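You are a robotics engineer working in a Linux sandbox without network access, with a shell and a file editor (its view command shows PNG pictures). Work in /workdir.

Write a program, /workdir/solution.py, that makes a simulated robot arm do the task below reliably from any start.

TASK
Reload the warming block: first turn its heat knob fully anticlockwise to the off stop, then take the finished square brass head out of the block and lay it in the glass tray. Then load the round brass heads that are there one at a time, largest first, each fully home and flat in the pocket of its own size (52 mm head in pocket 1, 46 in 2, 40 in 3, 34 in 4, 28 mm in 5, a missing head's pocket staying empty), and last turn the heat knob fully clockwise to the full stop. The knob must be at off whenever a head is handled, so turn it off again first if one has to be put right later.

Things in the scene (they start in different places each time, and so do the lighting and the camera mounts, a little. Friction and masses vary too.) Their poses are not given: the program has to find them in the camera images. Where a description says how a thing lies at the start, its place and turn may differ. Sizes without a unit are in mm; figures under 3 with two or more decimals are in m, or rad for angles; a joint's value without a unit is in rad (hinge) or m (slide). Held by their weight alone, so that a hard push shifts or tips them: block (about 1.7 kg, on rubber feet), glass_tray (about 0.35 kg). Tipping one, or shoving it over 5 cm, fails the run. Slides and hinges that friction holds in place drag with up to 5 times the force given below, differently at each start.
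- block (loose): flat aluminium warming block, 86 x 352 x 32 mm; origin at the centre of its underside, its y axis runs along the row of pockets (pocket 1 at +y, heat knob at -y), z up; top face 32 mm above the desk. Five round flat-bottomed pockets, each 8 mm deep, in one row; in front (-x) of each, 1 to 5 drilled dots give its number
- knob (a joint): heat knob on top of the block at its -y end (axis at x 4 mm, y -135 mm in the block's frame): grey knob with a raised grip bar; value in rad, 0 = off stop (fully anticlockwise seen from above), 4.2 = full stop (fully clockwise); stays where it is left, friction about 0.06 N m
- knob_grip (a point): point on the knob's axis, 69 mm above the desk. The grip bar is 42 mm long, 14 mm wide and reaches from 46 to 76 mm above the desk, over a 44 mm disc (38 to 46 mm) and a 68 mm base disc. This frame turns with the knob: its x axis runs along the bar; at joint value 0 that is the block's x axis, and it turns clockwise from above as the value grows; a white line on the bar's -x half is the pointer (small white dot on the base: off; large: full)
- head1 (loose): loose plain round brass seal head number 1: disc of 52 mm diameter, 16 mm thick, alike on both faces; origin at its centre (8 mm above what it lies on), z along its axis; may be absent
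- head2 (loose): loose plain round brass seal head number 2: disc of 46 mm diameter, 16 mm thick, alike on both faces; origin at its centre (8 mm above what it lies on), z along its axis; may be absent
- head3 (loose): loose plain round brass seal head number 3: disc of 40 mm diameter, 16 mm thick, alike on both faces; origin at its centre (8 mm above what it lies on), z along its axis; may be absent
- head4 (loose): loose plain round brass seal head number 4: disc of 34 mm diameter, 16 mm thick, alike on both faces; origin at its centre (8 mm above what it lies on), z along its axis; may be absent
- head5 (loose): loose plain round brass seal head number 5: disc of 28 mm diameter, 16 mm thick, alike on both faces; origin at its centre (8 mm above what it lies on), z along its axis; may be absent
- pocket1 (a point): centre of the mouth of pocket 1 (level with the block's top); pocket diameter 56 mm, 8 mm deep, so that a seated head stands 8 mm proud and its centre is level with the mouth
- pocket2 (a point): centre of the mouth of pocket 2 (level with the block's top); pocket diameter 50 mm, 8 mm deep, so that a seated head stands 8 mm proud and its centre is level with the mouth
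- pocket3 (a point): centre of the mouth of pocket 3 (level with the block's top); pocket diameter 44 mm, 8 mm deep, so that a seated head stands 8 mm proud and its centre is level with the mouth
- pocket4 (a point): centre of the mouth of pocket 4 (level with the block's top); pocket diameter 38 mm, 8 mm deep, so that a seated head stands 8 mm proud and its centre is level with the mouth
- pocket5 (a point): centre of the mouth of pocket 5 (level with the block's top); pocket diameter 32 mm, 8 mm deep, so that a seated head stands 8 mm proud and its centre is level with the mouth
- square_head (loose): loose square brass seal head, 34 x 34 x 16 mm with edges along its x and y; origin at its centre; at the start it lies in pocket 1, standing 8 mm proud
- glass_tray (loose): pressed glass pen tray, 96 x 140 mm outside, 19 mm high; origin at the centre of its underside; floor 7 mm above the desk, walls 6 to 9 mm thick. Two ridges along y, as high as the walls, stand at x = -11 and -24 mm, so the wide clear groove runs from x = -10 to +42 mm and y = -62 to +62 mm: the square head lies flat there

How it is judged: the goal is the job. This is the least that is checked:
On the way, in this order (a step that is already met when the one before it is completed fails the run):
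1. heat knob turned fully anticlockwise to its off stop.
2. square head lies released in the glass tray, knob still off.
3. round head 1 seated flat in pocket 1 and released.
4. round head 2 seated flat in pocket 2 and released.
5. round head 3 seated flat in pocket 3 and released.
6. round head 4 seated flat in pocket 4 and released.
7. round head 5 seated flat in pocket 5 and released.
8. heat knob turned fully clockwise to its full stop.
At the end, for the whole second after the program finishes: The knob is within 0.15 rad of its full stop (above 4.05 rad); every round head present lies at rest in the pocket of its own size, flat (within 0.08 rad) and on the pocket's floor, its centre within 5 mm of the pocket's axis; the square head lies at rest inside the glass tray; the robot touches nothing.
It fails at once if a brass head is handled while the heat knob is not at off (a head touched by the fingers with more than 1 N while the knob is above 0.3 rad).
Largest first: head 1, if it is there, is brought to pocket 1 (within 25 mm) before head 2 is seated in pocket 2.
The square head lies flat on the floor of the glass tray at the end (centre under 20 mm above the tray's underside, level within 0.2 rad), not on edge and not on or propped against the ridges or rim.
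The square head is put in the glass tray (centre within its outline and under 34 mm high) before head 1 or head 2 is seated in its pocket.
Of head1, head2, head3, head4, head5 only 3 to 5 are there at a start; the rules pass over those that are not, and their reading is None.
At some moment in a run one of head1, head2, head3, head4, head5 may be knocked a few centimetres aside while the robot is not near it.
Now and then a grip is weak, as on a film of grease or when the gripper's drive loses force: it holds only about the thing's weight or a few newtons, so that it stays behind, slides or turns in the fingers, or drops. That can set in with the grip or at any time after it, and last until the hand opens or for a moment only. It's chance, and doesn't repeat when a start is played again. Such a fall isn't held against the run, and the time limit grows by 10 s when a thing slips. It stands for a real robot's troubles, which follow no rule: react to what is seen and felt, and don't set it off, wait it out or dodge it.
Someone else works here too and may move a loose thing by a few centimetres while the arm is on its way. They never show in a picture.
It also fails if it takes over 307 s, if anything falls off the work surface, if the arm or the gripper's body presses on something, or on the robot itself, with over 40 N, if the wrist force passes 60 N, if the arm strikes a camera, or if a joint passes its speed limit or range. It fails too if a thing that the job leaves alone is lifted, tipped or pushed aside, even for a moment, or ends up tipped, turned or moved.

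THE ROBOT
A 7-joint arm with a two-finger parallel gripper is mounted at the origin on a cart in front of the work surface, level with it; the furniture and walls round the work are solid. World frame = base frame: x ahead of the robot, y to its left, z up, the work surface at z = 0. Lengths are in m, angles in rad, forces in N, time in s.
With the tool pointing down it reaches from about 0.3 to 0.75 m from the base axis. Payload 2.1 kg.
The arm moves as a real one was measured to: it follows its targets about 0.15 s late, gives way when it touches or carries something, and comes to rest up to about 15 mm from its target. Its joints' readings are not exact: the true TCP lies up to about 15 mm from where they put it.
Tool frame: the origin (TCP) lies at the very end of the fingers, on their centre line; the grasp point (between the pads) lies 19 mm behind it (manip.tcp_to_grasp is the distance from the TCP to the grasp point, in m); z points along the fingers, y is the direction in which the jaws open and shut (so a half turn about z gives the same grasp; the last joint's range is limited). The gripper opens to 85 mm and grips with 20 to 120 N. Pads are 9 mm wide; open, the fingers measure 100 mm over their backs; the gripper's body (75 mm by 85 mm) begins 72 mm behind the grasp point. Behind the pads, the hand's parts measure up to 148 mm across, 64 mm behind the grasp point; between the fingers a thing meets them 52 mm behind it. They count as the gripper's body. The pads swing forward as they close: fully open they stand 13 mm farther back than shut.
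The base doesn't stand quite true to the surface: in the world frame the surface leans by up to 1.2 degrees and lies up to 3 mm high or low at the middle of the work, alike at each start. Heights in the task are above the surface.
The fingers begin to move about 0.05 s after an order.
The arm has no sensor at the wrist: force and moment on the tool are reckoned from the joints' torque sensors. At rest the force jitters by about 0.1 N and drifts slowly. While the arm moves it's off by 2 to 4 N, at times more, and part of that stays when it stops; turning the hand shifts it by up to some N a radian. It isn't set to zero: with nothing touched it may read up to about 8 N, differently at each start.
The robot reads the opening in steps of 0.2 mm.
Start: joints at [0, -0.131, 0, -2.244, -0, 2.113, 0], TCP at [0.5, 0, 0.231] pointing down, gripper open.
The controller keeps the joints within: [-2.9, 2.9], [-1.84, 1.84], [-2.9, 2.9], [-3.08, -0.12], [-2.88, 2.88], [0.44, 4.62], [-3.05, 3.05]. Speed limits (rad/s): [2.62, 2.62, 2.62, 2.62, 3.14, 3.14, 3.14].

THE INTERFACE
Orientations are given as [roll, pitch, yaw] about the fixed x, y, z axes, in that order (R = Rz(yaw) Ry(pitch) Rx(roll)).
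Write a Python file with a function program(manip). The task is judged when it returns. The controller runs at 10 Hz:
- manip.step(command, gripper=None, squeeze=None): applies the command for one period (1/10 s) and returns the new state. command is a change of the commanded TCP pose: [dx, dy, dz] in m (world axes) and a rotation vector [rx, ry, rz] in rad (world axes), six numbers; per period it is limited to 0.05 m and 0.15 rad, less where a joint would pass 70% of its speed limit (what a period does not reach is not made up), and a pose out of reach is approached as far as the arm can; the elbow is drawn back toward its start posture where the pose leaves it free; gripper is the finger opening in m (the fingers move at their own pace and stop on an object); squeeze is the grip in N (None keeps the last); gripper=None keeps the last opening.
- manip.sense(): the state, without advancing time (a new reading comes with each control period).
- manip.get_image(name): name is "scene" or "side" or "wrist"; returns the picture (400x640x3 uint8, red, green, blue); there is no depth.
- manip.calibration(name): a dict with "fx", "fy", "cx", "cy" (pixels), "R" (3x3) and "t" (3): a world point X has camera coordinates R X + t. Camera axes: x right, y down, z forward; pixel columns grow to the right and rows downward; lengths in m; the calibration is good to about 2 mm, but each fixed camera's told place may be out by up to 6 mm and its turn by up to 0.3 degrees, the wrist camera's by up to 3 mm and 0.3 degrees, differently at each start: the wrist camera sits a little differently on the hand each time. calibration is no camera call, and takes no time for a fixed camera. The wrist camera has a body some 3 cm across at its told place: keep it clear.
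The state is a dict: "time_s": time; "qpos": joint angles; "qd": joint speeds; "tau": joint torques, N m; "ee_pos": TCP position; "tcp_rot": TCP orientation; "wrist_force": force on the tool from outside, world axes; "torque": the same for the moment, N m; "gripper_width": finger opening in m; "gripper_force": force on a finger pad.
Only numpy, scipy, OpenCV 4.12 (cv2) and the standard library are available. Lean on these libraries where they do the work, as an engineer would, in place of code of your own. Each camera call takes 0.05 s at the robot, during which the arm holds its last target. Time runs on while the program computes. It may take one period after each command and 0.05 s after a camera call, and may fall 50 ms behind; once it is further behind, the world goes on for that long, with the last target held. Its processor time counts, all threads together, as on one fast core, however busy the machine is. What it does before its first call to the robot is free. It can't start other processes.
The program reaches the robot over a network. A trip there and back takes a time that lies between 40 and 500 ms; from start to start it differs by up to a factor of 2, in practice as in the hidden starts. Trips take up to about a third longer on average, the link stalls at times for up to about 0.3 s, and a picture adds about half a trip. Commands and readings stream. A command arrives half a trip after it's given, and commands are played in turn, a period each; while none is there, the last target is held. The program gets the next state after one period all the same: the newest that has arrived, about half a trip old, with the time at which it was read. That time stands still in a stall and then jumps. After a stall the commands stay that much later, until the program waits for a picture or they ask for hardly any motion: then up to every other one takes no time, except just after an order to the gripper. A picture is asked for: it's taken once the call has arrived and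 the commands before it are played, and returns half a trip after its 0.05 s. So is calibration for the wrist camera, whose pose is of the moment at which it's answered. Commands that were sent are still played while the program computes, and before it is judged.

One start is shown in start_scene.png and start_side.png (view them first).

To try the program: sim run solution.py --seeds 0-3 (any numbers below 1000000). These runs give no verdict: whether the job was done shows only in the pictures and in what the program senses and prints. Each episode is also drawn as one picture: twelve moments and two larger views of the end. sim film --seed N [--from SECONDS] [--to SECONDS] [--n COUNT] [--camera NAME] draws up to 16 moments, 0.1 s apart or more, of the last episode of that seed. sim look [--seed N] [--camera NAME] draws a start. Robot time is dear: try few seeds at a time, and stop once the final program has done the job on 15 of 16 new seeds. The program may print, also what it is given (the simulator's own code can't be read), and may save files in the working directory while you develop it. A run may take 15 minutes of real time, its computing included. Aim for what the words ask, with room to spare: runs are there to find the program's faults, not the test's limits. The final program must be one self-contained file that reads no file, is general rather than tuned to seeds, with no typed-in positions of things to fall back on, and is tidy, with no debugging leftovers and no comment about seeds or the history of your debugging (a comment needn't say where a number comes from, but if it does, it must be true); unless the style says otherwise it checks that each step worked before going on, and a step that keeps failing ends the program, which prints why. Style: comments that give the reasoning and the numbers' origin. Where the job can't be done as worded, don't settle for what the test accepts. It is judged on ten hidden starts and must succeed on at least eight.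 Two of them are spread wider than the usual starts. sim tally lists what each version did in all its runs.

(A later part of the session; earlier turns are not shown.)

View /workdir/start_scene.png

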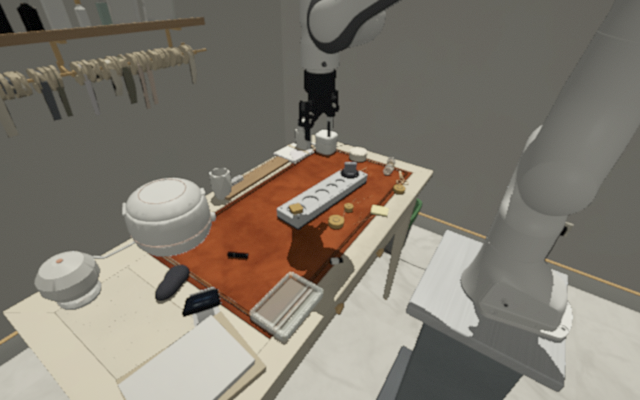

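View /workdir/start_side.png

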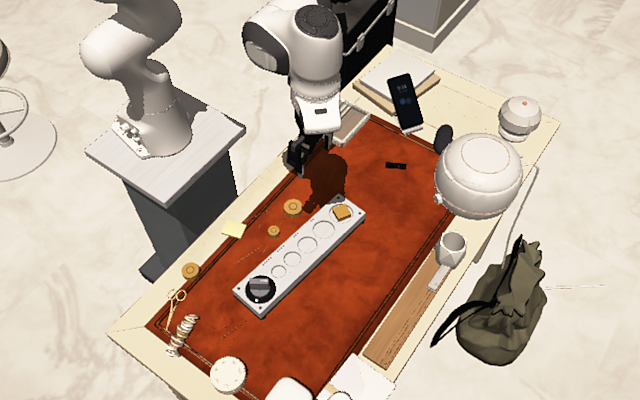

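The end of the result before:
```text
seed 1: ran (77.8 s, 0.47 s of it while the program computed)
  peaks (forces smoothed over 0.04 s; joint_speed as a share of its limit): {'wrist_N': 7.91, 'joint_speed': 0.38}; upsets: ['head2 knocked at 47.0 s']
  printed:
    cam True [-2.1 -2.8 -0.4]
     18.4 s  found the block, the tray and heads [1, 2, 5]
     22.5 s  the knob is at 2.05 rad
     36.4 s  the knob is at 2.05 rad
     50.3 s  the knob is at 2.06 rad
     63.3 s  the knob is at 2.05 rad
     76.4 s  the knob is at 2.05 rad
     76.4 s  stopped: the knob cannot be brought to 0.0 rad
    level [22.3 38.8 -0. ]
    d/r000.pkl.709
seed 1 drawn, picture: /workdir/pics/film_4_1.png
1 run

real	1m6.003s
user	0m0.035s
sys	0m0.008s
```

```bash
cd /workdir; cat > tk.py <<'E'
import pickle,sys,glob,numpy as np
np.set_printoptions(precision=1,suppress=True,linewidth=200)
L=pickle.load(open(glob.glob('d/r%03d*'%int(sys.argv[1]))[0],'rb'))
for g,y,tr,s in L['ticks']:
    if float(sys.argv[2])<s['time_s']<float(sys.argv[3]): print('%.1f'%s['time_s'],g*1e3,(s['ee_pos']-g)*1e3,'%.2f %.2f'%(y,s['tcp_rot'][2]),tr*1e3,s['wrist_force'],'%.2f w%.1f qd%.2f'%(s['torque'][2],s['gripper_width']*1e3,abs(s['qd']).max()))
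E
python3 tk.py 0 18 36
```

```text
18.1 [ 401.4 -513.9  212.3] [ 0.1 -0.5 -0.5] 0.00 0.02 [-3.   0.1  1.8  8.6 22.9  7. ] [ 0.2 -2.2 -0.8] -0.17 w85.4 qd0.05
18.1 [ 401.4 -513.9  212.3] [ 0.3 -0.3 -0.5] 0.00 0.02 [-3.   0.2  1.9  8.  23.4  4.7] [ 0.5 -2.9 -0.3] -0.22 w85.4 qd0.05
18.3 [ 401.4 -513.9  212.3] [ 0.6 -0.1 -0.6] 0.00 0.02 [-3.1  0.3  2.1  7.4 23.9  2. ] [ 0.5 -3.6 -0.4] -0.28 w85.4 qd0.04
18.5 [ 402.8 -511.8  211.8] [-1.  -2.5 -0. ] 0.00 0.02 [-3.2  0.4  2.2  7.1 24.1 -0.9] [-0.2 -3.1 -0.1] -0.26 w85.4 qd0.01
18.6 [ 406.8 -505.8  210.4] [-4.9 -8.5  1.5] 0.00 0.02 [-3.3  0.5  2.3  6.8 24.2 -3.7] [ 0.  -3.1 -0.4] -0.26 w85.4 qd0.03
18.7 [ 413.2 -496.2  208. ] [-10.  -16.7   3.7] 0.01 0.02 [-3.4  0.6  2.5  6.5 24.4 -6.4] [-0.4 -4.2 -1.7] -0.30 w85.4 qd0.08
18.8 [ 421.8 -483.5  204.9] [-13.8 -25.1   6.4] 0.01 0.02 [-3.4  0.6  2.5  6.5 24.4 -6.4] [-0.7 -3.9 -0.3] -0.31 w85.4 qd0.14
18.9 [ 432.1 -468.1  201.2] [-18.6 -35.    9.1] 0.02 0.02 [-3.4  0.6  2.5  6.5 24.4 -6.4] [-0.8 -3.6  0.5] -0.26 w85.4 qd0.18
19.0 [ 444.1 -450.3  196.8] [-20.6 -39.5   9. ] 0.02 0.02 [-3.4  0.6  2.5  6.5 24.4 -6.4] [ 0.9 -4.1 -1. ] -0.23 w85.4 qd0.24
19.1 [ 457.4 -430.5  192. ] [-24.3 -44.5   8.9] 0.03 0.02 [-3.4  0.6  2.5  6.5 24.4 -6.4] [-1.  -3.9 -0.5] -0.27 w85.4 qd0.29
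19.2 [ 471.7 -409.1  186.8] [-27.2 -46.2   9.2] 0.04 0.03 [-3.4  0.6  2.5  6.5 24.4 -6.4] [ 0.3 -4.5 -1.1] -0.31 w85.4 qd0.33
19.3 [ 486.8 -386.6  181.3] [-28.6 -45.5  10.3] 0.05 0.04 [-3.4  0.6  2.5  6.5 24.4 -6.4] [ 0.7 -2.3 -1.2] -0.14 w85.4 qd0.36
19.4 [ 502.5 -363.3  175.6] [-30.4 -46.6  11.6] 0.06 0.05 [-3.4  0.6  2.5  6.5 24.4 -6.4] [ 0.  -4.3 -1. ] -0.32 w85.4 qd0.39
19.5 [ 518.4 -339.6  169.8] [-31.7 -46.9  12.1] 0.06 0.06 [-3.4  0.6  2.5  6.5 24.4 -6.4] [-0.3 -2.7 -0.7] -0.17 w85.4 qd0.41
19.6 [ 534.3 -315.9  164.1] [-33.8 -48.5  12.5] 0.07 0.06 [-3.4  0.6  2.5  6.5 24.4 -6.4] [ 0.3 -2.3 -1.6] -0.15 w85.4 qd0.42
19.7 [ 550.  -292.6  158.4] [-34.6 -47.1  12.8] 0.08 0.07 [-3.4  0.6  2.5  6.5 24.4 -6.4] [-0.4 -3.7 -0.6] -0.28 w85.4 qd0.43
19.8 [ 565.1 -270.1  152.9] [-35.5 -44.7  14. ] 0.09 0.08 [-3.4  0.6  2.5  6.5 24.4 -6.4] [ 0.9 -2.8 -1.5] -0.21 w85.4 qd0.43
19.9 [ 579.4 -248.8  147.7] [-36.2 -41.5  15.6] 0.10 0.09 [-3.4  0.6  2.5  6.5 24.4 -6.4] [ 0.8 -2.9 -0.7] -0.23 w85.4 qd0.42
20.0 [ 592.7 -229.   142.9] [-35.9 -38.   16. ] 0.10 0.10 [-3.4  0.6  2.5  6.5 24.4 -6.4] [ 0.5 -3.  -0.7] -0.25 w85.4 qd0.40
20.1 [ 604.7 -211.2  138.5] [-35.6 -33.7  14.3] 0.11 0.11 [-3.4  0.6  2.5  6.5 24.4 -6.4] [ 0.4 -1.6 -1.3] -0.13 w85.4 qd0.37
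20.2 [ 615.  -195.7  134.8] [-33.7 -27.1  11.4] 0.12 0.11 [-3.4  0.6  2.5  6.5 24.4 -6.4] [ 0.5 -2.4 -1.6] -0.22 w85.4 qd0.33
20.3 [ 623.6 -183.   131.7] [-32.  -23.3  10.3] 0.12 0.12 [-3.4  0.6  2.5  6.5 24.4 -6.4] [ 0.5 -1.1 -2.2] -0.10 w85.4 qd0.29
20.4 [ 630.  -173.5  129.3] [-27.1 -16.3   9. ] 0.12 0.13 [-3.4  0.6  2.5  6.5 24.4 -6.4] [ 1.6 -2.6 -0.4] -0.25 w85.4 qd0.25
20.5 [ 634.  -167.4  127.9] [-22.2 -10.    7.4] 0.13 0.13 [-3.4  0.6  2.5  6.5 24.4 -6.4] [ 1.9 -2.5 -0.1] -0.23 w85.4 qd0.21
20.6 [ 635.4 -165.3  127.3] [-17.   -3.4   5.3] 0.13 0.13 [-3.4  0.6  2.5  6.5 24.4 -6.4] [ 1.1 -3.  -1.1] -0.27 w85.4 qd0.16
20.7 [ 635.4 -165.3  127.3] [-11.6   3.1   3.1] 0.13 0.14 [-2.4 -0.4  2.2  3.5 21.4 -8.3] [ 0.6 -1.4 -1. ] -0.15 w85.4 qd0.11
20.8 [ 635.4 -165.3  127.3] [-8.7  5.8  1.9] 0.13 0.14 [ -1.4  -1.4   1.9   0.5  18.4 -10.1] [ 0.9 -2.  -1.4] -0.21 w85.4 qd0.07
20.9 [ 635.4 -165.3  127.3] [-7.   5.   1.7] 0.13 0.14 [ -0.4  -2.4   1.6  -2.5  15.4 -11.7] [ 0.5 -1.5 -0.9] -0.13 w85.4 qd0.05
21.0 [ 635.4 -165.3  127.3] [-6.3  2.2  1.8] 0.13 0.13 [  0.6  -3.4   1.2  -5.5  12.4 -13.1] [ 1.  -2.6 -0.6] -0.19 w85.4 qd0.04
21.1 [ 635.4 -165.3  127.3] [-5.8  0.3  1.6] 0.13 0.13 [  1.6  -4.    0.7  -8.5   9.4 -13.9] [ 0.7 -3.  -1.5] -0.23 w85.4 qd0.05
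21.2 [ 635.4 -165.3  127.3] [-4.9 -0.2  1.1] 0.13 0.13 [  2.6  -4.    0.3 -11.5   6.4 -14.4] [ 1.2 -2.  -0.9] -0.17 w85.4 qd0.05
21.3 [ 635.4 -165.3  127.3] [-3.7 -0.   0.5] 0.13 0.13 [  3.6  -4.    0.  -14.5   3.4 -14.8] [ 0.2 -1.9 -0.9] -0.15 w85.4 qd0.06
21.4 [ 635.4 -165.3  127.3] [-2.5  0.5  0. ] 0.13 0.13 [  4.5  -4.   -0.1 -17.1   0.6 -15.1] [ 0.4 -2.4 -0.5] -0.20 w85.4 qd0.06
21.5 [ 635.4 -165.3  127.3] [-1.3  0.9 -0.2] 0.13 0.13 [  5.1  -4.1  -0.1 -19.4  -1.8 -15.4] [ 1.3 -1.6 -0.2] -0.12 w85.4 qd0.06
21.6 [ 635.4 -165.3  127.3] [-0.1  0.9 -0.2] 0.13 0.13 [  5.4  -4.3  -0.  -21.2  -3.8 -15.6] [ 0.5 -2.1 -0.4] -0.18 w85.4 qd0.05
21.7 [ 635.4 -165.3  127.3] [ 0.5  0.5 -0. ] 0.13 0.13 [  5.4  -4.5   0.  -22.6  -5.4 -15.7] [ 0.5 -1.9 -0.7] -0.14 w85.4 qd0.04
21.8 [ 635.4 -165.3  127.3] [ 1.1 -0.2  0.2] 0.13 0.13 [  5.3  -4.7   0.  -23.6  -6.7 -15.8] [ 0.9 -0.9 -0.2] -0.07 w85.4 qd0.04
21.9 [ 635.4 -165.3  127.3] [ 1.3 -0.8  0.2] 0.13 0.13 [  5.   -4.6  -0.  -24.2  -7.7 -15.8] [-0.5 -2.2 -0.7] -0.18 w85.4 qd0.04
22.0 [ 635.4 -165.3  127.3] [ 1.6 -1.2  0.3] 0.13 0.13 [  4.7  -4.4  -0.1 -24.6  -8.6 -15.7] [ 0.3 -2.2 -1.5] -0.19 w85.4 qd0.03
22.1 [ 635.4 -165.3  127.3] [ 1.8 -1.3  0.3] 0.13 0.13 [  4.3  -4.1  -0.1 -24.8  -9.3 -15.7] [ 0.3 -2.3 -1.3] -0.18 w85.4 qd0.03
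22.2 [ 635.4 -165.3  127.3] [ 1.9 -1.1  0.3] 0.13 0.13 [  3.9  -3.8  -0.2 -24.8 -10.  -15.6] [ 0.8 -2.4 -1.1] -0.18 w85.4 qd0.03
22.3 [ 635.4 -165.3  127.3] [ 2.1 -1.   0.3] 0.13 0.13 [  3.4  -3.5  -0.3 -24.6 -10.7 -15.6] [ 0.7 -2.1 -0.7] -0.16 w85.4 qd0.03
22.6 [ 635.4 -165.5  127.2] [ 1.8 -0.8 -0.7] 0.12 0.13 [  2.9  -3.3  -0.2 -24.1 -11.4 -15.8] [ 0.2 -1.6  0.1] -0.12 w85.4 qd0.01
22.7 [ 635.3 -165.8  126.8] [ 1.9 -0.6 -0.5] 0.09 0.13 [  2.5  -3.1   0.  -23.4 -12.  -15.9] [ 0.6 -1.4 -0.3] -0.10 w75.8 qd0.03
22.8 [ 635.2 -166.3  126.2] [ 2.  -0.5  0.1] 0.04 0.12 [  2.   -2.8   0.2 -22.7 -12.6 -16. ] [ 1.1 -1.9 -0. ] -0.14 w66.0 qd0.13
22.9 [ 634.9 -166.9  125.4] [ 1.9 -0.6  0.6] -0.02 0.10 [  2.   -2.8   0.2 -22.7 -12.6 -16. ] [ 1.1 -0.9 -0.3] -0.07 w66.0 qd0.28
23.0 [ 634.7 -167.8  124.4] [ 1.8 -0.7  1. ] -0.10 0.07 [  2.   -2.8   0.2 -22.7 -12.6 -16. ] [-0.3 -2.1 -0.3] -0.18 w66.0 qd0.44
23.1 [ 634.4 -168.7  123.3] [ 1.6 -1.   1.5] -0.19 0.01 [  2.   -2.8   0.2 -22.7 -12.6 -16. ] [ 0.3 -1.2 -0.6] -0.08 w66.0 qd0.59
23.2 [ 634.1 -169.8  122. ] [ 1.4 -1.5  2.2] -0.29 -0.05 [  2.   -2.8   0.2 -22.7 -12.6 -16. ] [-0.  -1.2 -0.6] -0.08 w66.0 qd0.71
23.3 [ 633.7 -170.9  120.6] [ 1.  -1.9  2.8] -0.40 -0.13 [  2.   -2.8   0.2 -22.7 -12.6 -16. ] [-0.1 -2.7 -0.1] -0.21 w66.0 qd0.83
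23.4 [ 633.4 -172.1  119.1] [ 0.7 -1.7  3.3] -0.52 -0.23 [  2.   -2.8   0.2 -22.7 -12.6 -16. ] [-0.6 -2.6 -1.1] -0.21 w66.0 qd0.92
23.5 [ 633.  -173.4  117.5] [ 0.3 -1.6  3.9] -0.64 -0.33 [  2.   -2.8   0.2 -22.7 -12.6 -16. ] [-1.7 -3.  -0.7] -0.27 w66.0 qd1.01
23.6 [ 632.6 -174.7  115.9] [-0.  -1.2  4.7] -0.77 -0.42 [  2.   -2.8   0.2 -22.7 -12.6 -16. ] [-1.7 -2.3 -0.1] -0.24 w66.0 qd1.06
23.7 [ 632.2 -176.1  114.3] [-0.4 -1.4  4.8] -0.90 -0.56 [  2.   -2.8   0.2 -22.7 -12.6 -16. ] [-1.3 -3.8 -1.2] -0.30 w66.0 qd1.13
23.8 [ 631.7 -177.4  112.7] [-0.5 -1.4  4.8] -1.02 -0.68 [  2.   -2.8   0.2 -22.7 -12.6 -16. ] [-2.9 -3.7 -0.5] -0.37 w66.0 qd1.16
23.9 [ 631.3 -178.7  111.1] [-0.5 -1.3  4.7] -1.15 -0.80 [  2.   -2.8   0.2 -22.7 -12.6 -16. ] [-3.5 -2.6 -1.2] -0.36 w66.0 qd1.18
24.0 [ 631.  -180.   109.5] [-0.5 -1.5  4.4] -1.27 -0.93 [  2.   -2.8   0.2 -22.7 -12.6 -16. ] [-4.7 -2.2 -1.1] -0.44 w66.0 qd1.19
24.1 [ 630.6 -181.2  108. ] [-0.6 -1.7  4.2] -1.39 -1.07 [  2.   -2.8   0.2 -22.7 -12.6 -16. ] [-6.1 -3.5  0.1] -0.55 w66.0 qd1.11
24.2 [ 630.2 -182.4  106.6] [-0.7 -1.7  4.1] -1.50 -1.19 [  2.   -2.8   0.2 -22.7 -12.6 -16. ] [-5.5 -2.7 -1.8] -0.48 w66.0 qd1.12
24.3 [ 629.9 -183.4  105.3] [-0.8 -1.8  4.1] -1.60 -1.29 [  2.   -2.8   0.2 -22.7 -12.6 -16. ] [-6.  -1.7 -0.6] -0.50 w66.0 qd1.09
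24.4 [ 629.6 -184.4  104.2] [-0.9 -2.   3.8] -1.69 -1.41 [  2.   -2.8   0.2 -22.7 -12.6 -16. ] [-6.7 -1.7 -1.8] -0.53 w66.0 qd1.03
24.5 [ 629.4 -185.2  103.2] [-1.1 -2.3  3.4] -1.77 -1.51 [  2.   -2.8   0.2 -22.7 -12.6 -16. ] [-6.3 -0.5 -0.8] -0.52 w66.0 qd0.96
24.6 [ 629.2 -185.9  102.4] [-1.2 -2.5  3. ] -1.83 -1.61 [  2.   -2.8   0.2 -22.7 -12.6 -16. ] [-6.7 -1.3 -0.6] -0.50 w66.0 qd0.87
24.7 [ 629.  -186.4  101.7] [-1.4 -2.9  2.5] -1.88 -1.70 [  2.   -2.8   0.2 -22.7 -12.6 -16. ] [-7.7  0.5 -0.3] -0.61 w66.0 qd0.75
24.8 [ 628.9 -186.7  101.4] [-1.5 -3.2  2. ] -1.91 -1.77 [  2.   -2.8   0.2 -22.7 -12.6 -16. ] [-8.  -0.3 -0.4] -0.59 w66.0 qd0.63
24.9 [ 628.9 -186.8  101.2] [-1.7 -3.7  1.5] -1.92 -1.83 [  2.   -2.8   0.2 -22.7 -12.6 -16. ] [-6.8  0.2 -1. ] -0.49 w66.0 qd0.49
25.0 [ 628.9 -186.8  101.2] [-1.8 -3.9  1.1] -1.92 -1.87 [  2.5  -1.8   0.2 -19.7 -14.7 -16.5] [-7.8 -0.4 -0.4] -0.53 w66.0 qd0.34
25.1 [ 628.9 -186.8  101.2] [-1.8 -4.   0.9] -1.92 -1.89 [  3.   -0.8   0.  -16.7 -17.  -18.3] [-6.8  0.6 -0.6] -0.52 w66.0 qd0.17
25.2 [ 628.9 -186.8  101.2] [-1.5 -4.   0.9] -1.92 -1.90 [  3.4   0.2  -0.2 -13.7 -19.2 -20.6] [-7.7  0.6  0.3] -0.58 w66.0 qd0.08
25.3 [ 628.9 -186.8  101.2] [-1.1 -3.2  0.8] -1.92 -1.91 [  3.8   1.2  -0.4 -10.7 -21.3 -22.7] [-7.2  0.9  0.1] -0.55 w66.0 qd0.05
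25.4 [ 628.9 -186.8  101.2] [-0.5 -1.8  0.5] -1.92 -1.91 [  4.1   2.   -0.6  -7.7 -23.2 -23.9] [-8.4  0.1 -1.4] -0.58 w66.0 qd0.05
25.5 [ 628.9 -186.8  101.2] [ 0.1 -0.2 -0. ] -1.92 -1.91 [  4.2   2.5  -0.7  -4.7 -25.  -24.8] [-7.7  0.5 -1.2] -0.55 w66.0 qd0.05
25.6 [ 628.9 -186.8  101.2] [ 0.4  0.6 -0.6] -1.92 -1.92 [  4.2   2.5  -0.7  -1.7 -26.4 -25.4] [-7.6  0.9 -0.9] -0.55 w66.0 qd0.07
25.7 [ 628.9 -186.8  101.2] [ 0.5  0.3 -0.9] -1.92 -1.92 [  4.1   2.4  -0.6   1.3 -27.6 -25.7] [-7.1  0.9 -1.2] -0.52 w66.0 qd0.08
25.8 [ 628.9 -186.8  101.2] [ 0.5 -0.5 -1.2] -1.92 -1.92 [  4.    2.3  -0.4   4.3 -28.6 -25.7] [-7.6  0.5 -0.5] -0.55 w66.0 qd0.09
25.9 [ 628.9 -186.8  101.2] [ 0.5 -1.3 -1.4] -1.92 -1.92 [  3.9   2.4  -0.1   7.2 -29.3 -25.4] [-8.7  1.3 -1.2] -0.66 w66.0 qd0.08
26.0 [ 628.9 -186.8  101.2] [ 0.5 -1.6 -1.6] -1.92 -1.92 [  3.7   2.8   0.3   9.6 -29.8 -24.8] [-7.2  0.1 -0.8] -0.48 w66.0 qd0.07
26.1 [ 628.9 -186.8  101.2] [ 0.6 -1.3 -1.9] -1.92 -1.92 [  3.6   3.2   0.7  11.6 -30.2 -23.9] [-7.7 -0.5 -1.7] -0.48 w66.0 qd0.07
26.2 [ 628.9 -186.8  101.2] [ 0.8 -0.7 -2.1] -1.92 -1.92 [  3.5   3.5   1.2  13.1 -30.4 -23. ] [-8.5  0.7 -1.8] -0.59 w66.0 qd0.06
26.3 [ 628.9 -186.8  101.2] [ 1.   0.  -2.3] -1.92 -1.92 [  3.3   3.6   1.7  14.3 -30.5 -22. ] [-7.5 -0.  -1.4] -0.49 w66.0 qd0.06
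26.4 [ 628.9 -186.8  101.2] [ 1.1  0.4 -2.4] -1.92 -1.92 [  3.    3.6   2.2  15.2 -30.6 -21.1] [-7.7  0.2 -1.5] -0.51 w66.0 qd0.05
26.5 [ 628.9 -186.8  101.2] [ 1.2  0.5 -2.4] -1.92 -1.93 [  2.7   3.5   2.8  15.6 -30.5 -20.2] [-8.  -0.2 -1.9] -0.53 w66.0 qd0.05
26.6 [ 628.9 -186.8  101.2] [ 1.3  0.4 -2. ] -1.92 -1.93 [  2.4   3.4   3.5  15.8 -30.3 -19.2] [-8.2  0.1 -1.5] -0.53 w66.0 qd0.05
26.7 [ 628.9 -186.8  101.2] [ 1.6  0.3 -1.1] -1.92 -1.93 [  2.1   3.3   3.9  15.7 -30.  -18. ] [-8.1  0.3 -0.5] -0.55 w66.0 qd0.05
26.8 [ 628.9 -186.8  101.2] [ 1.9  0.2 -0.3] -1.92 -1.93 [  1.7   3.2   4.2  15.3 -29.3 -16.7] [-8.  -0.2 -0.6] -0.52 w66.0 qd0.04
26.8 [ 628.9 -186.8  101.2] [ 1.9  0.2 -0.3] -1.92 -1.93 [  1.2   3.2   4.3  14.7 -28.4 -15.3] [-8.1 -0.8 -0.4] -0.50 w66.0 qd0.04
27.0 [ 628.9 -186.8  100.1] [2.3 0.6 1.5] -1.92 -1.93 [  1.2   3.2   4.3  14.7 -28.4 -15.3] [-8.5 -0.  -2. ] -0.56 w66.0 qd0.03
27.1 [ 628.9 -186.8   97.1] [2.3 0.7 4.5] -1.92 -1.93 [  0.7   3.    4.2  13.7 -27.2 -13.9] [-7.9  0.1 -1.7] -0.52 w66.0 qd0.01
27.2 [ 628.9 -186.8   92.7] [2.3 0.9 8.9] -1.92 -1.93 [  0.1   2.8   4.1  12.5 -26.  -12.4] [-8.3 -0.5 -1.8] -0.52 w66.0 qd0.02
27.3 [ 628.9 -186.8   87.5] [ 2.2  1.3 13.9] -1.92 -1.93 [ -0.5   2.6   4.   11.3 -24.8 -11. ] [-8.  -0.  -2.2] -0.55 w66.0 qd0.03
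27.4 [ 628.9 -186.8   82. ] [ 0.9  1.8 18. ] -1.92 -1.93 [ -1.    2.3   3.7   9.8 -23.5  -9.5] [-8.2  1.  -1.7] -0.60 w66.0 qd0.05
27.5 [ 628.9 -186.8   76.8] [-1.6  2.5 20.4] -1.92 -1.93 [ -1.3   1.8   3.    8.  -22.7  -8. ] [-8.1 -0.5 -1.2] -0.49 w66.0 qd0.08
27.6 [ 628.9 -186.8   72.4] [-4.   3.2 20.8] -1.92 -1.93 [ -0.8   1.2   2.    5.9 -22.5  -6.4] [-7.8  0.  -0.1] -0.51 w66.0 qd0.10
27.7 [ 628.9 -186.8   69.4] [-5.3  3.5 19.2] -1.92 -1.93 [  0.1   0.4   1.    3.5 -22.5  -4.7] [-7.6  0.4  0.1] -0.51 w66.0 qd0.12
27.8 [ 628.9 -186.8   68.2] [-6.   3.3 14. ] -1.92 -1.93 [  1.1  -0.5  -0.    1.1 -22.6  -3.1] [-8.   1.2  0.2] -0.58 w66.0 qd0.13
27.9 [ 628.9 -186.8   68.2] [-5.7  2.7  8.5] -1.92 -1.93 [  2.1  -1.3  -1.   -1.2 -22.8  -1.5] [-7.9  0.8 -1.7] -0.56 w66.0 qd0.13
28.0 [ 628.9 -186.8   68.2] [-4.9  1.9  2. ] -1.92 -1.92 [  3.1  -2.   -2.   -3.1 -23.   -0.2] [-7.7  0.4 -1.4] -0.54 w66.0 qd0.11
28.1 [ 628.9 -186.8   68.2] [-4.3  1.1 -2. ] -1.92 -1.92 [  4.1  -2.5  -2.2  -4.7 -23.1   0.8] [-7.   0.1 -1.2] -0.47 w66.0 qd0.07
28.2 [ 628.9 -186.8   68.2] [-3.8  0.4 -3.3] -1.92 -1.92 [  5.1  -2.7  -1.7  -5.7 -22.9   1.4] [-7.1  0.8 -1.6] -0.52 w66.0 qd0.03
28.3 [ 628.9 -186.8   68.2] [-3.2 -0.  -3.2] -1.92 -1.92 [  6.1  -2.8  -0.9  -6.4 -22.6   1.8] [-7.1 -0.2 -1.2] -0.48 w66.0 qd0.03
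28.4 [ 628.9 -186.8   68.2] [-2.7 -0.2 -2.9] -1.92 -1.92 [  6.9  -2.8  -0.1  -6.8 -22.1   1.7] [-7.1 -0.2 -0.7] -0.46 w66.0 qd0.03
28.5 [ 628.9 -186.8   68.2] [-0.6 -0.5 -1.3] -1.92 -1.91 [  7.6  -2.8   0.6  -7.  -21.5   1.5] [-8.1 -0.1 -1. ] -0.53 w66.0 qd0.03
28.6 [ 628.9 -186.8   68.2] [ 1.  -0.6  0.1] -1.92 -1.91 [  7.7  -2.6   0.9  -6.8 -20.4   0.7] [-7.1 -0.2 -1.5] -0.48 w66.0 qd0.03
28.7 [ 628.9 -186.8   68.2] [ 2.3 -0.6  1.1] -1.92 -1.91 [  7.5  -2.5   0.9  -6.3 -18.9  -0.4] [-8.   0.5 -2.5] -0.57 w66.0 qd0.02
28.8 [ 628.9 -186.8   68.2] [ 3.2 -0.6  1.6] -1.92 -1.91 [  6.9  -2.3   0.7  -5.7 -17.1  -1.7] [-7.5 -0.3 -1.2] -0.49 w66.0 qd0.02
28.9 [ 628.9 -186.8   68.2] [ 3.4 -0.6  1.6] -1.92 -1.91 [  6.1  -2.2   0.3  -5.  -15.1  -3.3] [-7.9  0.7 -1.8] -0.56 w66.0 qd0.01
29.0 [ 628.9 -186.8   68.2] [ 3.2 -0.6  1.1] -1.92 -1.91 [  5.2  -2.   -0.1  -4.2 -13.1  -5. ] [-7.3  1.1 -1.3] -0.56 w66.0 qd0.01
29.1 [ 628.9 -186.8   68.2] [ 3.  -0.7  0.5] -1.92 -1.91 [  4.4  -1.9  -0.4  -3.5 -11.2  -6.7] [-7.   1.4 -1.6] -0.55 w66.0 qd0.01
29.2 [ 628.9 -186.8   68.2] [ 2.6 -0.8 -0.1] -1.92 -1.91 [ 3.7 -1.7 -0.6 -2.8 -9.4 -8.5] [-7.   0.8 -1.5] -0.51 w66.0 qd0.01
29.3 [ 628.9 -186.8   68.2] [ 2.4 -0.9 -0.7] -1.92 -1.91 [  3.   -1.5  -0.5  -2.2  -7.8 -10.3] [-8.6  1.  -1.2] -0.63 w66.0 qd0.01
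29.4 [ 628.9 -186.8   68.2] [ 2.2 -1.  -0.9] -1.92 -1.91 [  3.   -1.5  -0.5  -2.2  -7.8 -10.3] [-8.4  0.4 -0.8] -0.61 w66.0 qd0.02
29.5 [ 628.9 -186.8   68.2] [ 2.2 -1.  -1. ] -1.92 -1.91 [  3.   -1.5  -0.5  -2.2  -7.8 -10.3] [-8.1  0.5 -0.6] -0.58 w66.0 qd0.02
29.6 [ 628.9 -186.8   68.2] [ 2.2 -0.9 -1. ] -1.92 -1.91 [  3.   -1.5  -0.5  -2.2  -7.8 -10.3] [-8.   0.5 -0.6] -0.56 w57.7 qd0.02
29.7 [ 628.9 -186.8   68.2] [ 2.3 -0.8 -1. ] -1.92 -1.91 [  3.   -1.5  -0.5  -2.2  -7.8 -10.3] [-8.   0.4 -0.9] -0.56 w43.9 qd0.01
29.8 [ 628.9 -186.8   68.2] [ 2.3 -0.8 -1.1] -1.92 -1.91 [  3.   -1.5  -0.5  -2.2  -7.8 -10.3] [-8.1  0.2 -1. ] -0.55 w28.8 qd0.01
29.9 [ 628.9 -186.8   68.2] [ 2.2 -0.8 -1.1] -1.92 -1.91 [  3.   -1.5  -0.5  -2.2  -7.8 -10.3] [-6.7 -0.5 -1.5] -0.55 w15.0 qd0.09
30.0 [ 628.9 -186.8   68.2] [ 2.9 -1.  -0.7] -1.92 -1.91 [  3.   -1.5  -0.5  -2.2  -7.8 -10.3] [-9.9  1.3  3.4] -0.60 w10.2 qd0.01
30.1 [ 628.9 -186.8   68.2] [ 2.9 -1.  -0.7] -1.92 -1.91 [  3.   -1.5  -0.5  -2.2  -7.8 -10.3] [-10.1   1.    3.8] -0.60 w10.2 qd0.01
30.2 [ 628.9 -186.8   68.2] [ 2.9 -1.  -0.7] -1.92 -1.91 [  3.   -1.5  -0.5  -2.2  -7.8 -10.3] [-10.1   1.1   3.7] -0.59 w10.2 qd0.01
30.3 [ 628.9 -186.8   68.2] [ 2.9 -1.  -0.7] -1.92 -1.91 [  3.   -1.5  -0.5  -2.2  -7.8 -10.3] [-10.1   0.9   4.3] -0.61 w10.2 qd0.01
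30.4 [ 628.9 -186.8   68.2] [ 2.9 -1.  -0.7] -1.92 -1.91 [  3.   -1.5  -0.5  -2.2  -7.8 -10.3] [-10.3   1.3   4.2] -0.61 w10.2 qd0.01
30.5 [ 628.9 -186.8   68.2] [ 2.7 -1.  -1.2] -1.92 -1.91 [  3.   -1.5  -0.5  -2.2  -7.8 -10.3] [-7.9  1.8 -1.1] -0.58 w18.8 qd0.02
30.6 [ 628.9 -186.8   68.2] [ 2.6 -0.9 -1.6] -1.92 -1.91 [  3.   -1.5  -0.5  -2.2  -7.8 -10.3] [-7.7  1.2 -0.9] -0.58 w33.6 qd0.01
30.7 [ 628.9 -186.8   68.2] [ 2.5 -0.9 -1.6] -1.92 -1.91 [  3.   -1.5  -0.5  -2.2  -7.8 -10.3] [-8.   1.2 -0.9] -0.60 w47.4 qd0.01
30.8 [ 628.9 -186.8   68.2] [ 2.6 -0.9 -1.6] -1.92 -1.91 [  3.   -1.5  -0.5  -2.2  -7.8 -10.3] [-7.9  1.2 -0.8] -0.59 w62.5 qd0.01
30.9 [ 628.9 -186.8   68.2] [ 2.5 -0.9 -1.6] -1.92 -1.91 [  3.   -1.5  -0.5  -2.2  -7.8 -10.3] [-7.8  1.2 -1.1] -0.56 w66.0 qd0.01
31.0 [ 628.9 -186.8   68.2] [ 2.5 -0.9 -1.6] -1.92 -1.91 [  3.   -1.5  -0.5  -2.2  -7.8 -10.3] [-7.6  0.8 -1.1] -0.56 w66.0 qd0.01
31.1 [ 628.9 -186.8   68.2] [ 2.5 -0.9 -1.6] -1.92 -1.91 [  3.   -1.5  -0.5  -2.2  -7.8 -10.3] [-7.5  0.9 -1.2] -0.57 w66.0 qd0.01
31.2 [ 628.9 -186.8   70.7] [ 2.5 -0.9 -4.1] -1.92 -1.91 [  2.4  -1.3  -0.1  -1.7  -6.3 -11.1] [-7.7  1.  -1.4] -0.58 w66.0 qd0.01
31.3 [ 628.9 -186.8   77.1] [  2.5  -0.9 -10.5] -1.92 -1.91 [  1.8  -1.1   0.3  -1.3  -4.8 -12. ] [-8.1  0.5 -0.9] -0.56 w71.9 qd0.01
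31.4 [ 628.9 -186.8   85.8] [  2.7  -0.9 -19.1] -1.92 -1.91 [  1.1  -0.9   0.7  -0.9  -3.3 -12.9] [-8.1  0.4 -1.4] -0.53 w84.8 qd0.02
31.5 [ 628.9 -186.8   95.3] [  4.4  -1.4 -26.6] -1.92 -1.91 [  1.1  -0.9   0.7  -0.9  -3.3 -12.9] [-8.3 -0.7 -2.3] -0.50 w84.9 qd0.04
31.6 [ 628.9 -186.8  104. ] [  6.9  -1.9 -27.8] -1.92 -1.91 [  1.1  -0.9   0.7  -0.9  -3.3 -12.9] [-8.8  1.2 -1.9] -0.65 w84.9 qd0.16
31.7 [ 628.9 -186.8  110.4] [  7.9  -2.1 -25.6] -1.92 -1.91 [  1.1  -0.9   0.7  -0.9  -3.3 -12.9] [-8.7  0.7 -3.1] -0.62 w84.9 qd0.21
31.8 [ 628.9 -186.8  112.9] [  8.1  -2.1 -16. ] -1.92 -1.91 [  1.1  -0.9   0.7  -0.9  -3.3 -12.9] [-8.5  0.6 -0.5] -0.61 w84.9 qd0.20
31.9 [ 628.9 -186.7  113. ] [ 7.5 -2.  -7.8] -1.91 -1.91 [  0.1  -0.3   0.3  -0.   -0.3 -13.4] [-7.9  0.7 -1.3] -0.57 w84.9 qd0.14
32.0 [ 629.  -186.4  113.2] [ 6.5 -2.1 -2.9] -1.88 -1.91 [ -0.9   0.2   0.    0.7   2.7 -14. ] [-8.   0.7  0.5] -0.58 w84.9 qd0.07
32.1 [ 629.2 -185.9  113.5] [ 5.2 -1.9 -2.5] -1.83 -1.91 [ -1.9   0.6   0.1   1.3   5.7 -14.6] [-8.5 -0.4 -1.9] -0.57 w84.9 qd0.05
32.2 [ 629.4 -185.2  114. ] [ 3.8 -1.6 -3.5] -1.77 -1.91 [ -1.9   0.6   0.1   1.3   5.7 -14.6] [-8.9 -0.3 -1.5] -0.60 w84.9 qd0.08
32.3 [ 629.7 -184.4  114.6] [ 3.  -1.4 -4.4] -1.69 -1.89 [ -1.9   0.6   0.1   1.3   5.7 -14.6] [-7.8  0.1 -1. ] -0.53 w84.9 qd0.26
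32.4 [ 630.  -183.5  115.2] [ 2.7 -1.4 -5.2] -1.60 -1.84 [ -1.9   0.6   0.1   1.3   5.7 -14.6] [-7.8 -0.1 -0.7] -0.56 w84.9 qd0.53
32.5 [ 630.4 -182.4  116. ] [ 2.5 -2.  -6. ] -1.50 -1.77 [ -1.9   0.6   0.1   1.3   5.7 -14.6] [-9.1 -0.3 -1.1] -0.65 w84.9 qd0.69
32.6 [ 630.8 -181.3  116.8] [ 2.3 -2.5 -6.8] -1.39 -1.70 [ -1.9   0.6   0.1   1.3   5.7 -14.6] [-8.4 -1.9 -1.4] -0.57 w84.9 qd0.80
32.7 [ 631.2 -180.1  117.6] [ 2.3 -2.6 -7.5] -1.27 -1.61 [ -1.9   0.6   0.1   1.3   5.7 -14.6] [-8.9 -1.7 -0.7] -0.66 w84.9 qd0.90
32.8 [ 631.6 -178.8  118.5] [ 2.5 -2.5 -7.7] -1.15 -1.50 [ -1.9   0.6   0.1   1.3   5.7 -14.6] [-6.9 -1.5 -1.9] -0.52 w84.9 qd0.99
32.9 [ 632.1 -177.5  119.5] [ 2.8 -2.5 -7.6] -1.02 -1.39 [ -1.9   0.6   0.1   1.3   5.7 -14.6] [-6.9 -2.8 -1.1] -0.56 w84.9 qd1.07
33.0 [ 632.5 -176.2  120.4] [ 3.  -2.4 -7.4] -0.89 -1.27 [ -1.9   0.6   0.1   1.3   5.7 -14.6] [-7.2 -2.9 -2.3] -0.59 w84.9 qd1.13
33.1 [ 633.  -174.9  121.3] [ 2.9 -2.6 -7.5] -0.76 -1.17 [ -1.9   0.6   0.1   1.3   5.7 -14.6] [-5.7 -3.2 -1.2] -0.50 w84.9 qd1.17
33.2 [ 633.4 -173.6  122.3] [ 2.9 -2.4 -7.5] -0.64 -1.04 [ -1.9   0.6   0.1   1.3   5.7 -14.6] [-5.5 -3.7  0.7] -0.53 w84.9 qd1.19
33.3 [ 633.9 -172.3  123.2] [ 3.1 -2.2 -7.4] -0.52 -0.91 [ -1.9   0.6   0.1   1.3   5.7 -14.6] [-4.1 -4.5 -0.2] -0.46 w84.9 qd1.20
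33.4 [ 634.3 -171.1  124. ] [ 3.2 -1.9 -7.2] -0.40 -0.78 [ -1.9   0.6   0.1   1.3   5.7 -14.6] [-3.2 -5.1 -1.1] -0.43 w84.9 qd1.19
33.5 [ 634.7 -170.   124.8] [ 3.4 -1.5 -7. ] -0.29 -0.64 [ -1.9   0.6   0.1   1.3   5.7 -14.6] [-3.2 -3.6 -0.5] -0.40 w84.9 qd1.16
33.6 [ 635.  -169.   125.6] [ 3.5 -1.3 -6.9] -0.19 -0.53 [ -1.9   0.6   0.1   1.3   5.7 -14.6] [-3.6 -3.4 -1.3] -0.41 w84.9 qd1.13
33.7 [ 635.3 -168.   126.2] [ 3.6 -1.  -6.8] -0.10 -0.42 [ -1.9   0.6   0.1   1.3   5.7 -14.6] [-0.9 -3.6 -0.7] -0.29 w84.9 qd1.06
33.8 [ 635.6 -167.2  126.8] [ 3.7 -0.5 -6.5] -0.02 -0.30 [ -1.9   0.6   0.1   1.3   5.7 -14.6] [-2.2 -3.6 -1.1] -0.35 w84.9 qd0.98
33.9 [ 635.8 -166.6  127.3] [ 3.8 -0.2 -6.3] 0.04 -0.21 [ -1.9   0.6   0.1   1.3   5.7 -14.6] [-1.  -3.7 -0.9] -0.30 w84.9 qd0.89
34.0 [ 636.  -166.1  127.6] [ 4.   0.2 -6.1] 0.09 -0.12 [ -1.9   0.6   0.1   1.3   5.7 -14.6] [ 0.2 -4.  -0.5] -0.29 w84.9 qd0.78
34.1 [ 636.1 -165.8  127.8] [ 4.1  0.6 -5.8] 0.12 -0.05 [ -1.9   0.6   0.1   1.3   5.7 -14.6] [ 0.3 -2.5 -0.3] -0.16 w84.9 qd0.66
34.2 [ 636.2 -165.6  127.9] [ 4.2  1.  -5.6] 0.13 0.01 [ -1.9   0.6   0.1   1.3   5.7 -14.6] [-0.1 -2.7 -0.7] -0.22 w84.9 qd0.53
34.3 [ 636.2 -165.6  127.9] [ 4.3  1.2 -5.3] 0.13 0.05 [ -2.9   0.1   1.1   0.1   8.4 -11.6] [ 0.6 -2.7 -0.7] -0.21 w84.9 qd0.36
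34.4 [ 636.2 -165.6  127.9] [ 4.2  1.2 -5.1] 0.13 0.08 [-3.9 -0.3  2.1 -1.1 11.1 -8.6] [-0.3 -2.3 -0.9] -0.18 w84.9 qd0.18
34.5 [ 636.2 -165.6  127.9] [ 3.6  1.2 -4.4] 0.13 0.09 [-4.9 -0.7  3.1 -2.4 13.7 -5.6] [ 0.5 -3.4 -1.3] -0.27 w84.9 qd0.10
34.6 [ 636.2 -165.6  127.9] [ 2.6  1.  -2.8] 0.13 0.10 [-5.8 -1.   4.1 -3.6 16.1 -2.6] [ 0.2 -2.3 -0.1] -0.20 w84.9 qd0.06
34.7 [ 636.2 -165.6  127.9] [ 1.5  0.2 -1. ] 0.13 0.11 [-6.5 -1.2  4.8 -4.7 18.2  0.4] [-0.1 -2.3 -1.4] -0.20 w84.9 qd0.06
34.8 [ 636.2 -165.6  127.9] [ 0.3 -0.9  0.2] 0.13 0.11 [-6.8 -1.3  5.  -5.6 19.9  3.4] [ 1.4 -2.5 -1. ] -0.17 w84.9 qd0.05
34.9 [ 636.2 -165.6  127.9] [-0.6 -1.7  0.7] 0.13 0.11 [-6.9 -1.   5.  -6.2 21.1  6.4] [ 1.5 -2.2 -1.1] -0.14 w84.9 qd0.06
35.0 [ 636.2 -165.6  127.9] [-0.9 -1.6  0.6] 0.13 0.12 [-6.7 -0.6  4.8 -6.5 22.   9.3] [ 1.1 -2.5 -0.3] -0.19 w84.9 qd0.07
35.1 [ 636.2 -165.6  127.9] [-1.1 -1.   0.2] 0.13 0.12 [-6.5 -0.2  4.6 -6.6 22.6 11.8] [ 0.6 -1.3 -0.1] -0.09 w84.9 qd0.07
35.2 [ 636.2 -165.6  127.9] [-1.1 -0.5 -0. ] 0.13 0.12 [-6.2  0.1  4.6 -6.2 23.  13.6] [ 0.6 -1.3 -0. ] -0.10 w84.9 qd0.07
35.3 [ 636.2 -165.6  127.9] [-1.1 -0.3 -0.2] 0.13 0.13 [-5.9  0.2  4.6 -5.5 23.1 14.9] [ 0.4 -1.8 -0.7] -0.15 w84.9 qd0.06
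35.4 [ 636.2 -165.6  127.9] [-1.1 -0.6 -0.2] 0.13 0.13 [-5.7  0.2  4.6 -4.4 23.1 15.7] [-0.2 -2.6 -1. ] -0.22 w84.9 qd0.05
35.5 [ 636.2 -165.6  127.9] [-1.1 -1.1 -0. ] 0.13 0.13 [-5.4  0.4  4.7 -3.  23.  16.1] [-0.  -1.7 -0.2] -0.15 w84.9 qd0.05
35.6 [ 636.2 -165.6  127.9] [-1.  -2.   0.3] 0.13 0.13 [-5.1  0.6  4.7 -1.4 22.8 16.3] [ 0.  -2.5 -1.4] -0.20 w84.9 qd0.05
35.7 [ 636.2 -165.6  127.9] [-1.  -2.2  0.6] 0.13 0.14 [-4.8  1.1  4.6  0.6 22.6 16.1] [ 0.6 -1.9 -0.8] -0.13 w84.9 qd0.05
35.8 [ 636.2 -165.6  127.9] [-0.8 -2.   0.7] 0.13 0.14 [-4.6  1.7  4.4  2.7 22.3 15.7] [ 0.2 -2.3 -0.1] -0.16 w84.9 qd0.04
35.9 [ 636.2 -165.6  127.9] [-0.7 -1.3  0.6] 0.13 0.14 [-4.4  2.2  4.3  4.7 22.  15.3] [ 0.1 -2.3 -0.6] -0.20 w84.9 qd0.04
36.0 [ 636.2 -165.6  127.9] [-0.5 -0.5  0.5] 0.13 0.14 [-4.2  2.5  4.1  6.4 21.7 14.8] [ 0.4 -2.2  0.2] -0.17 w84.9 qd0.04
```

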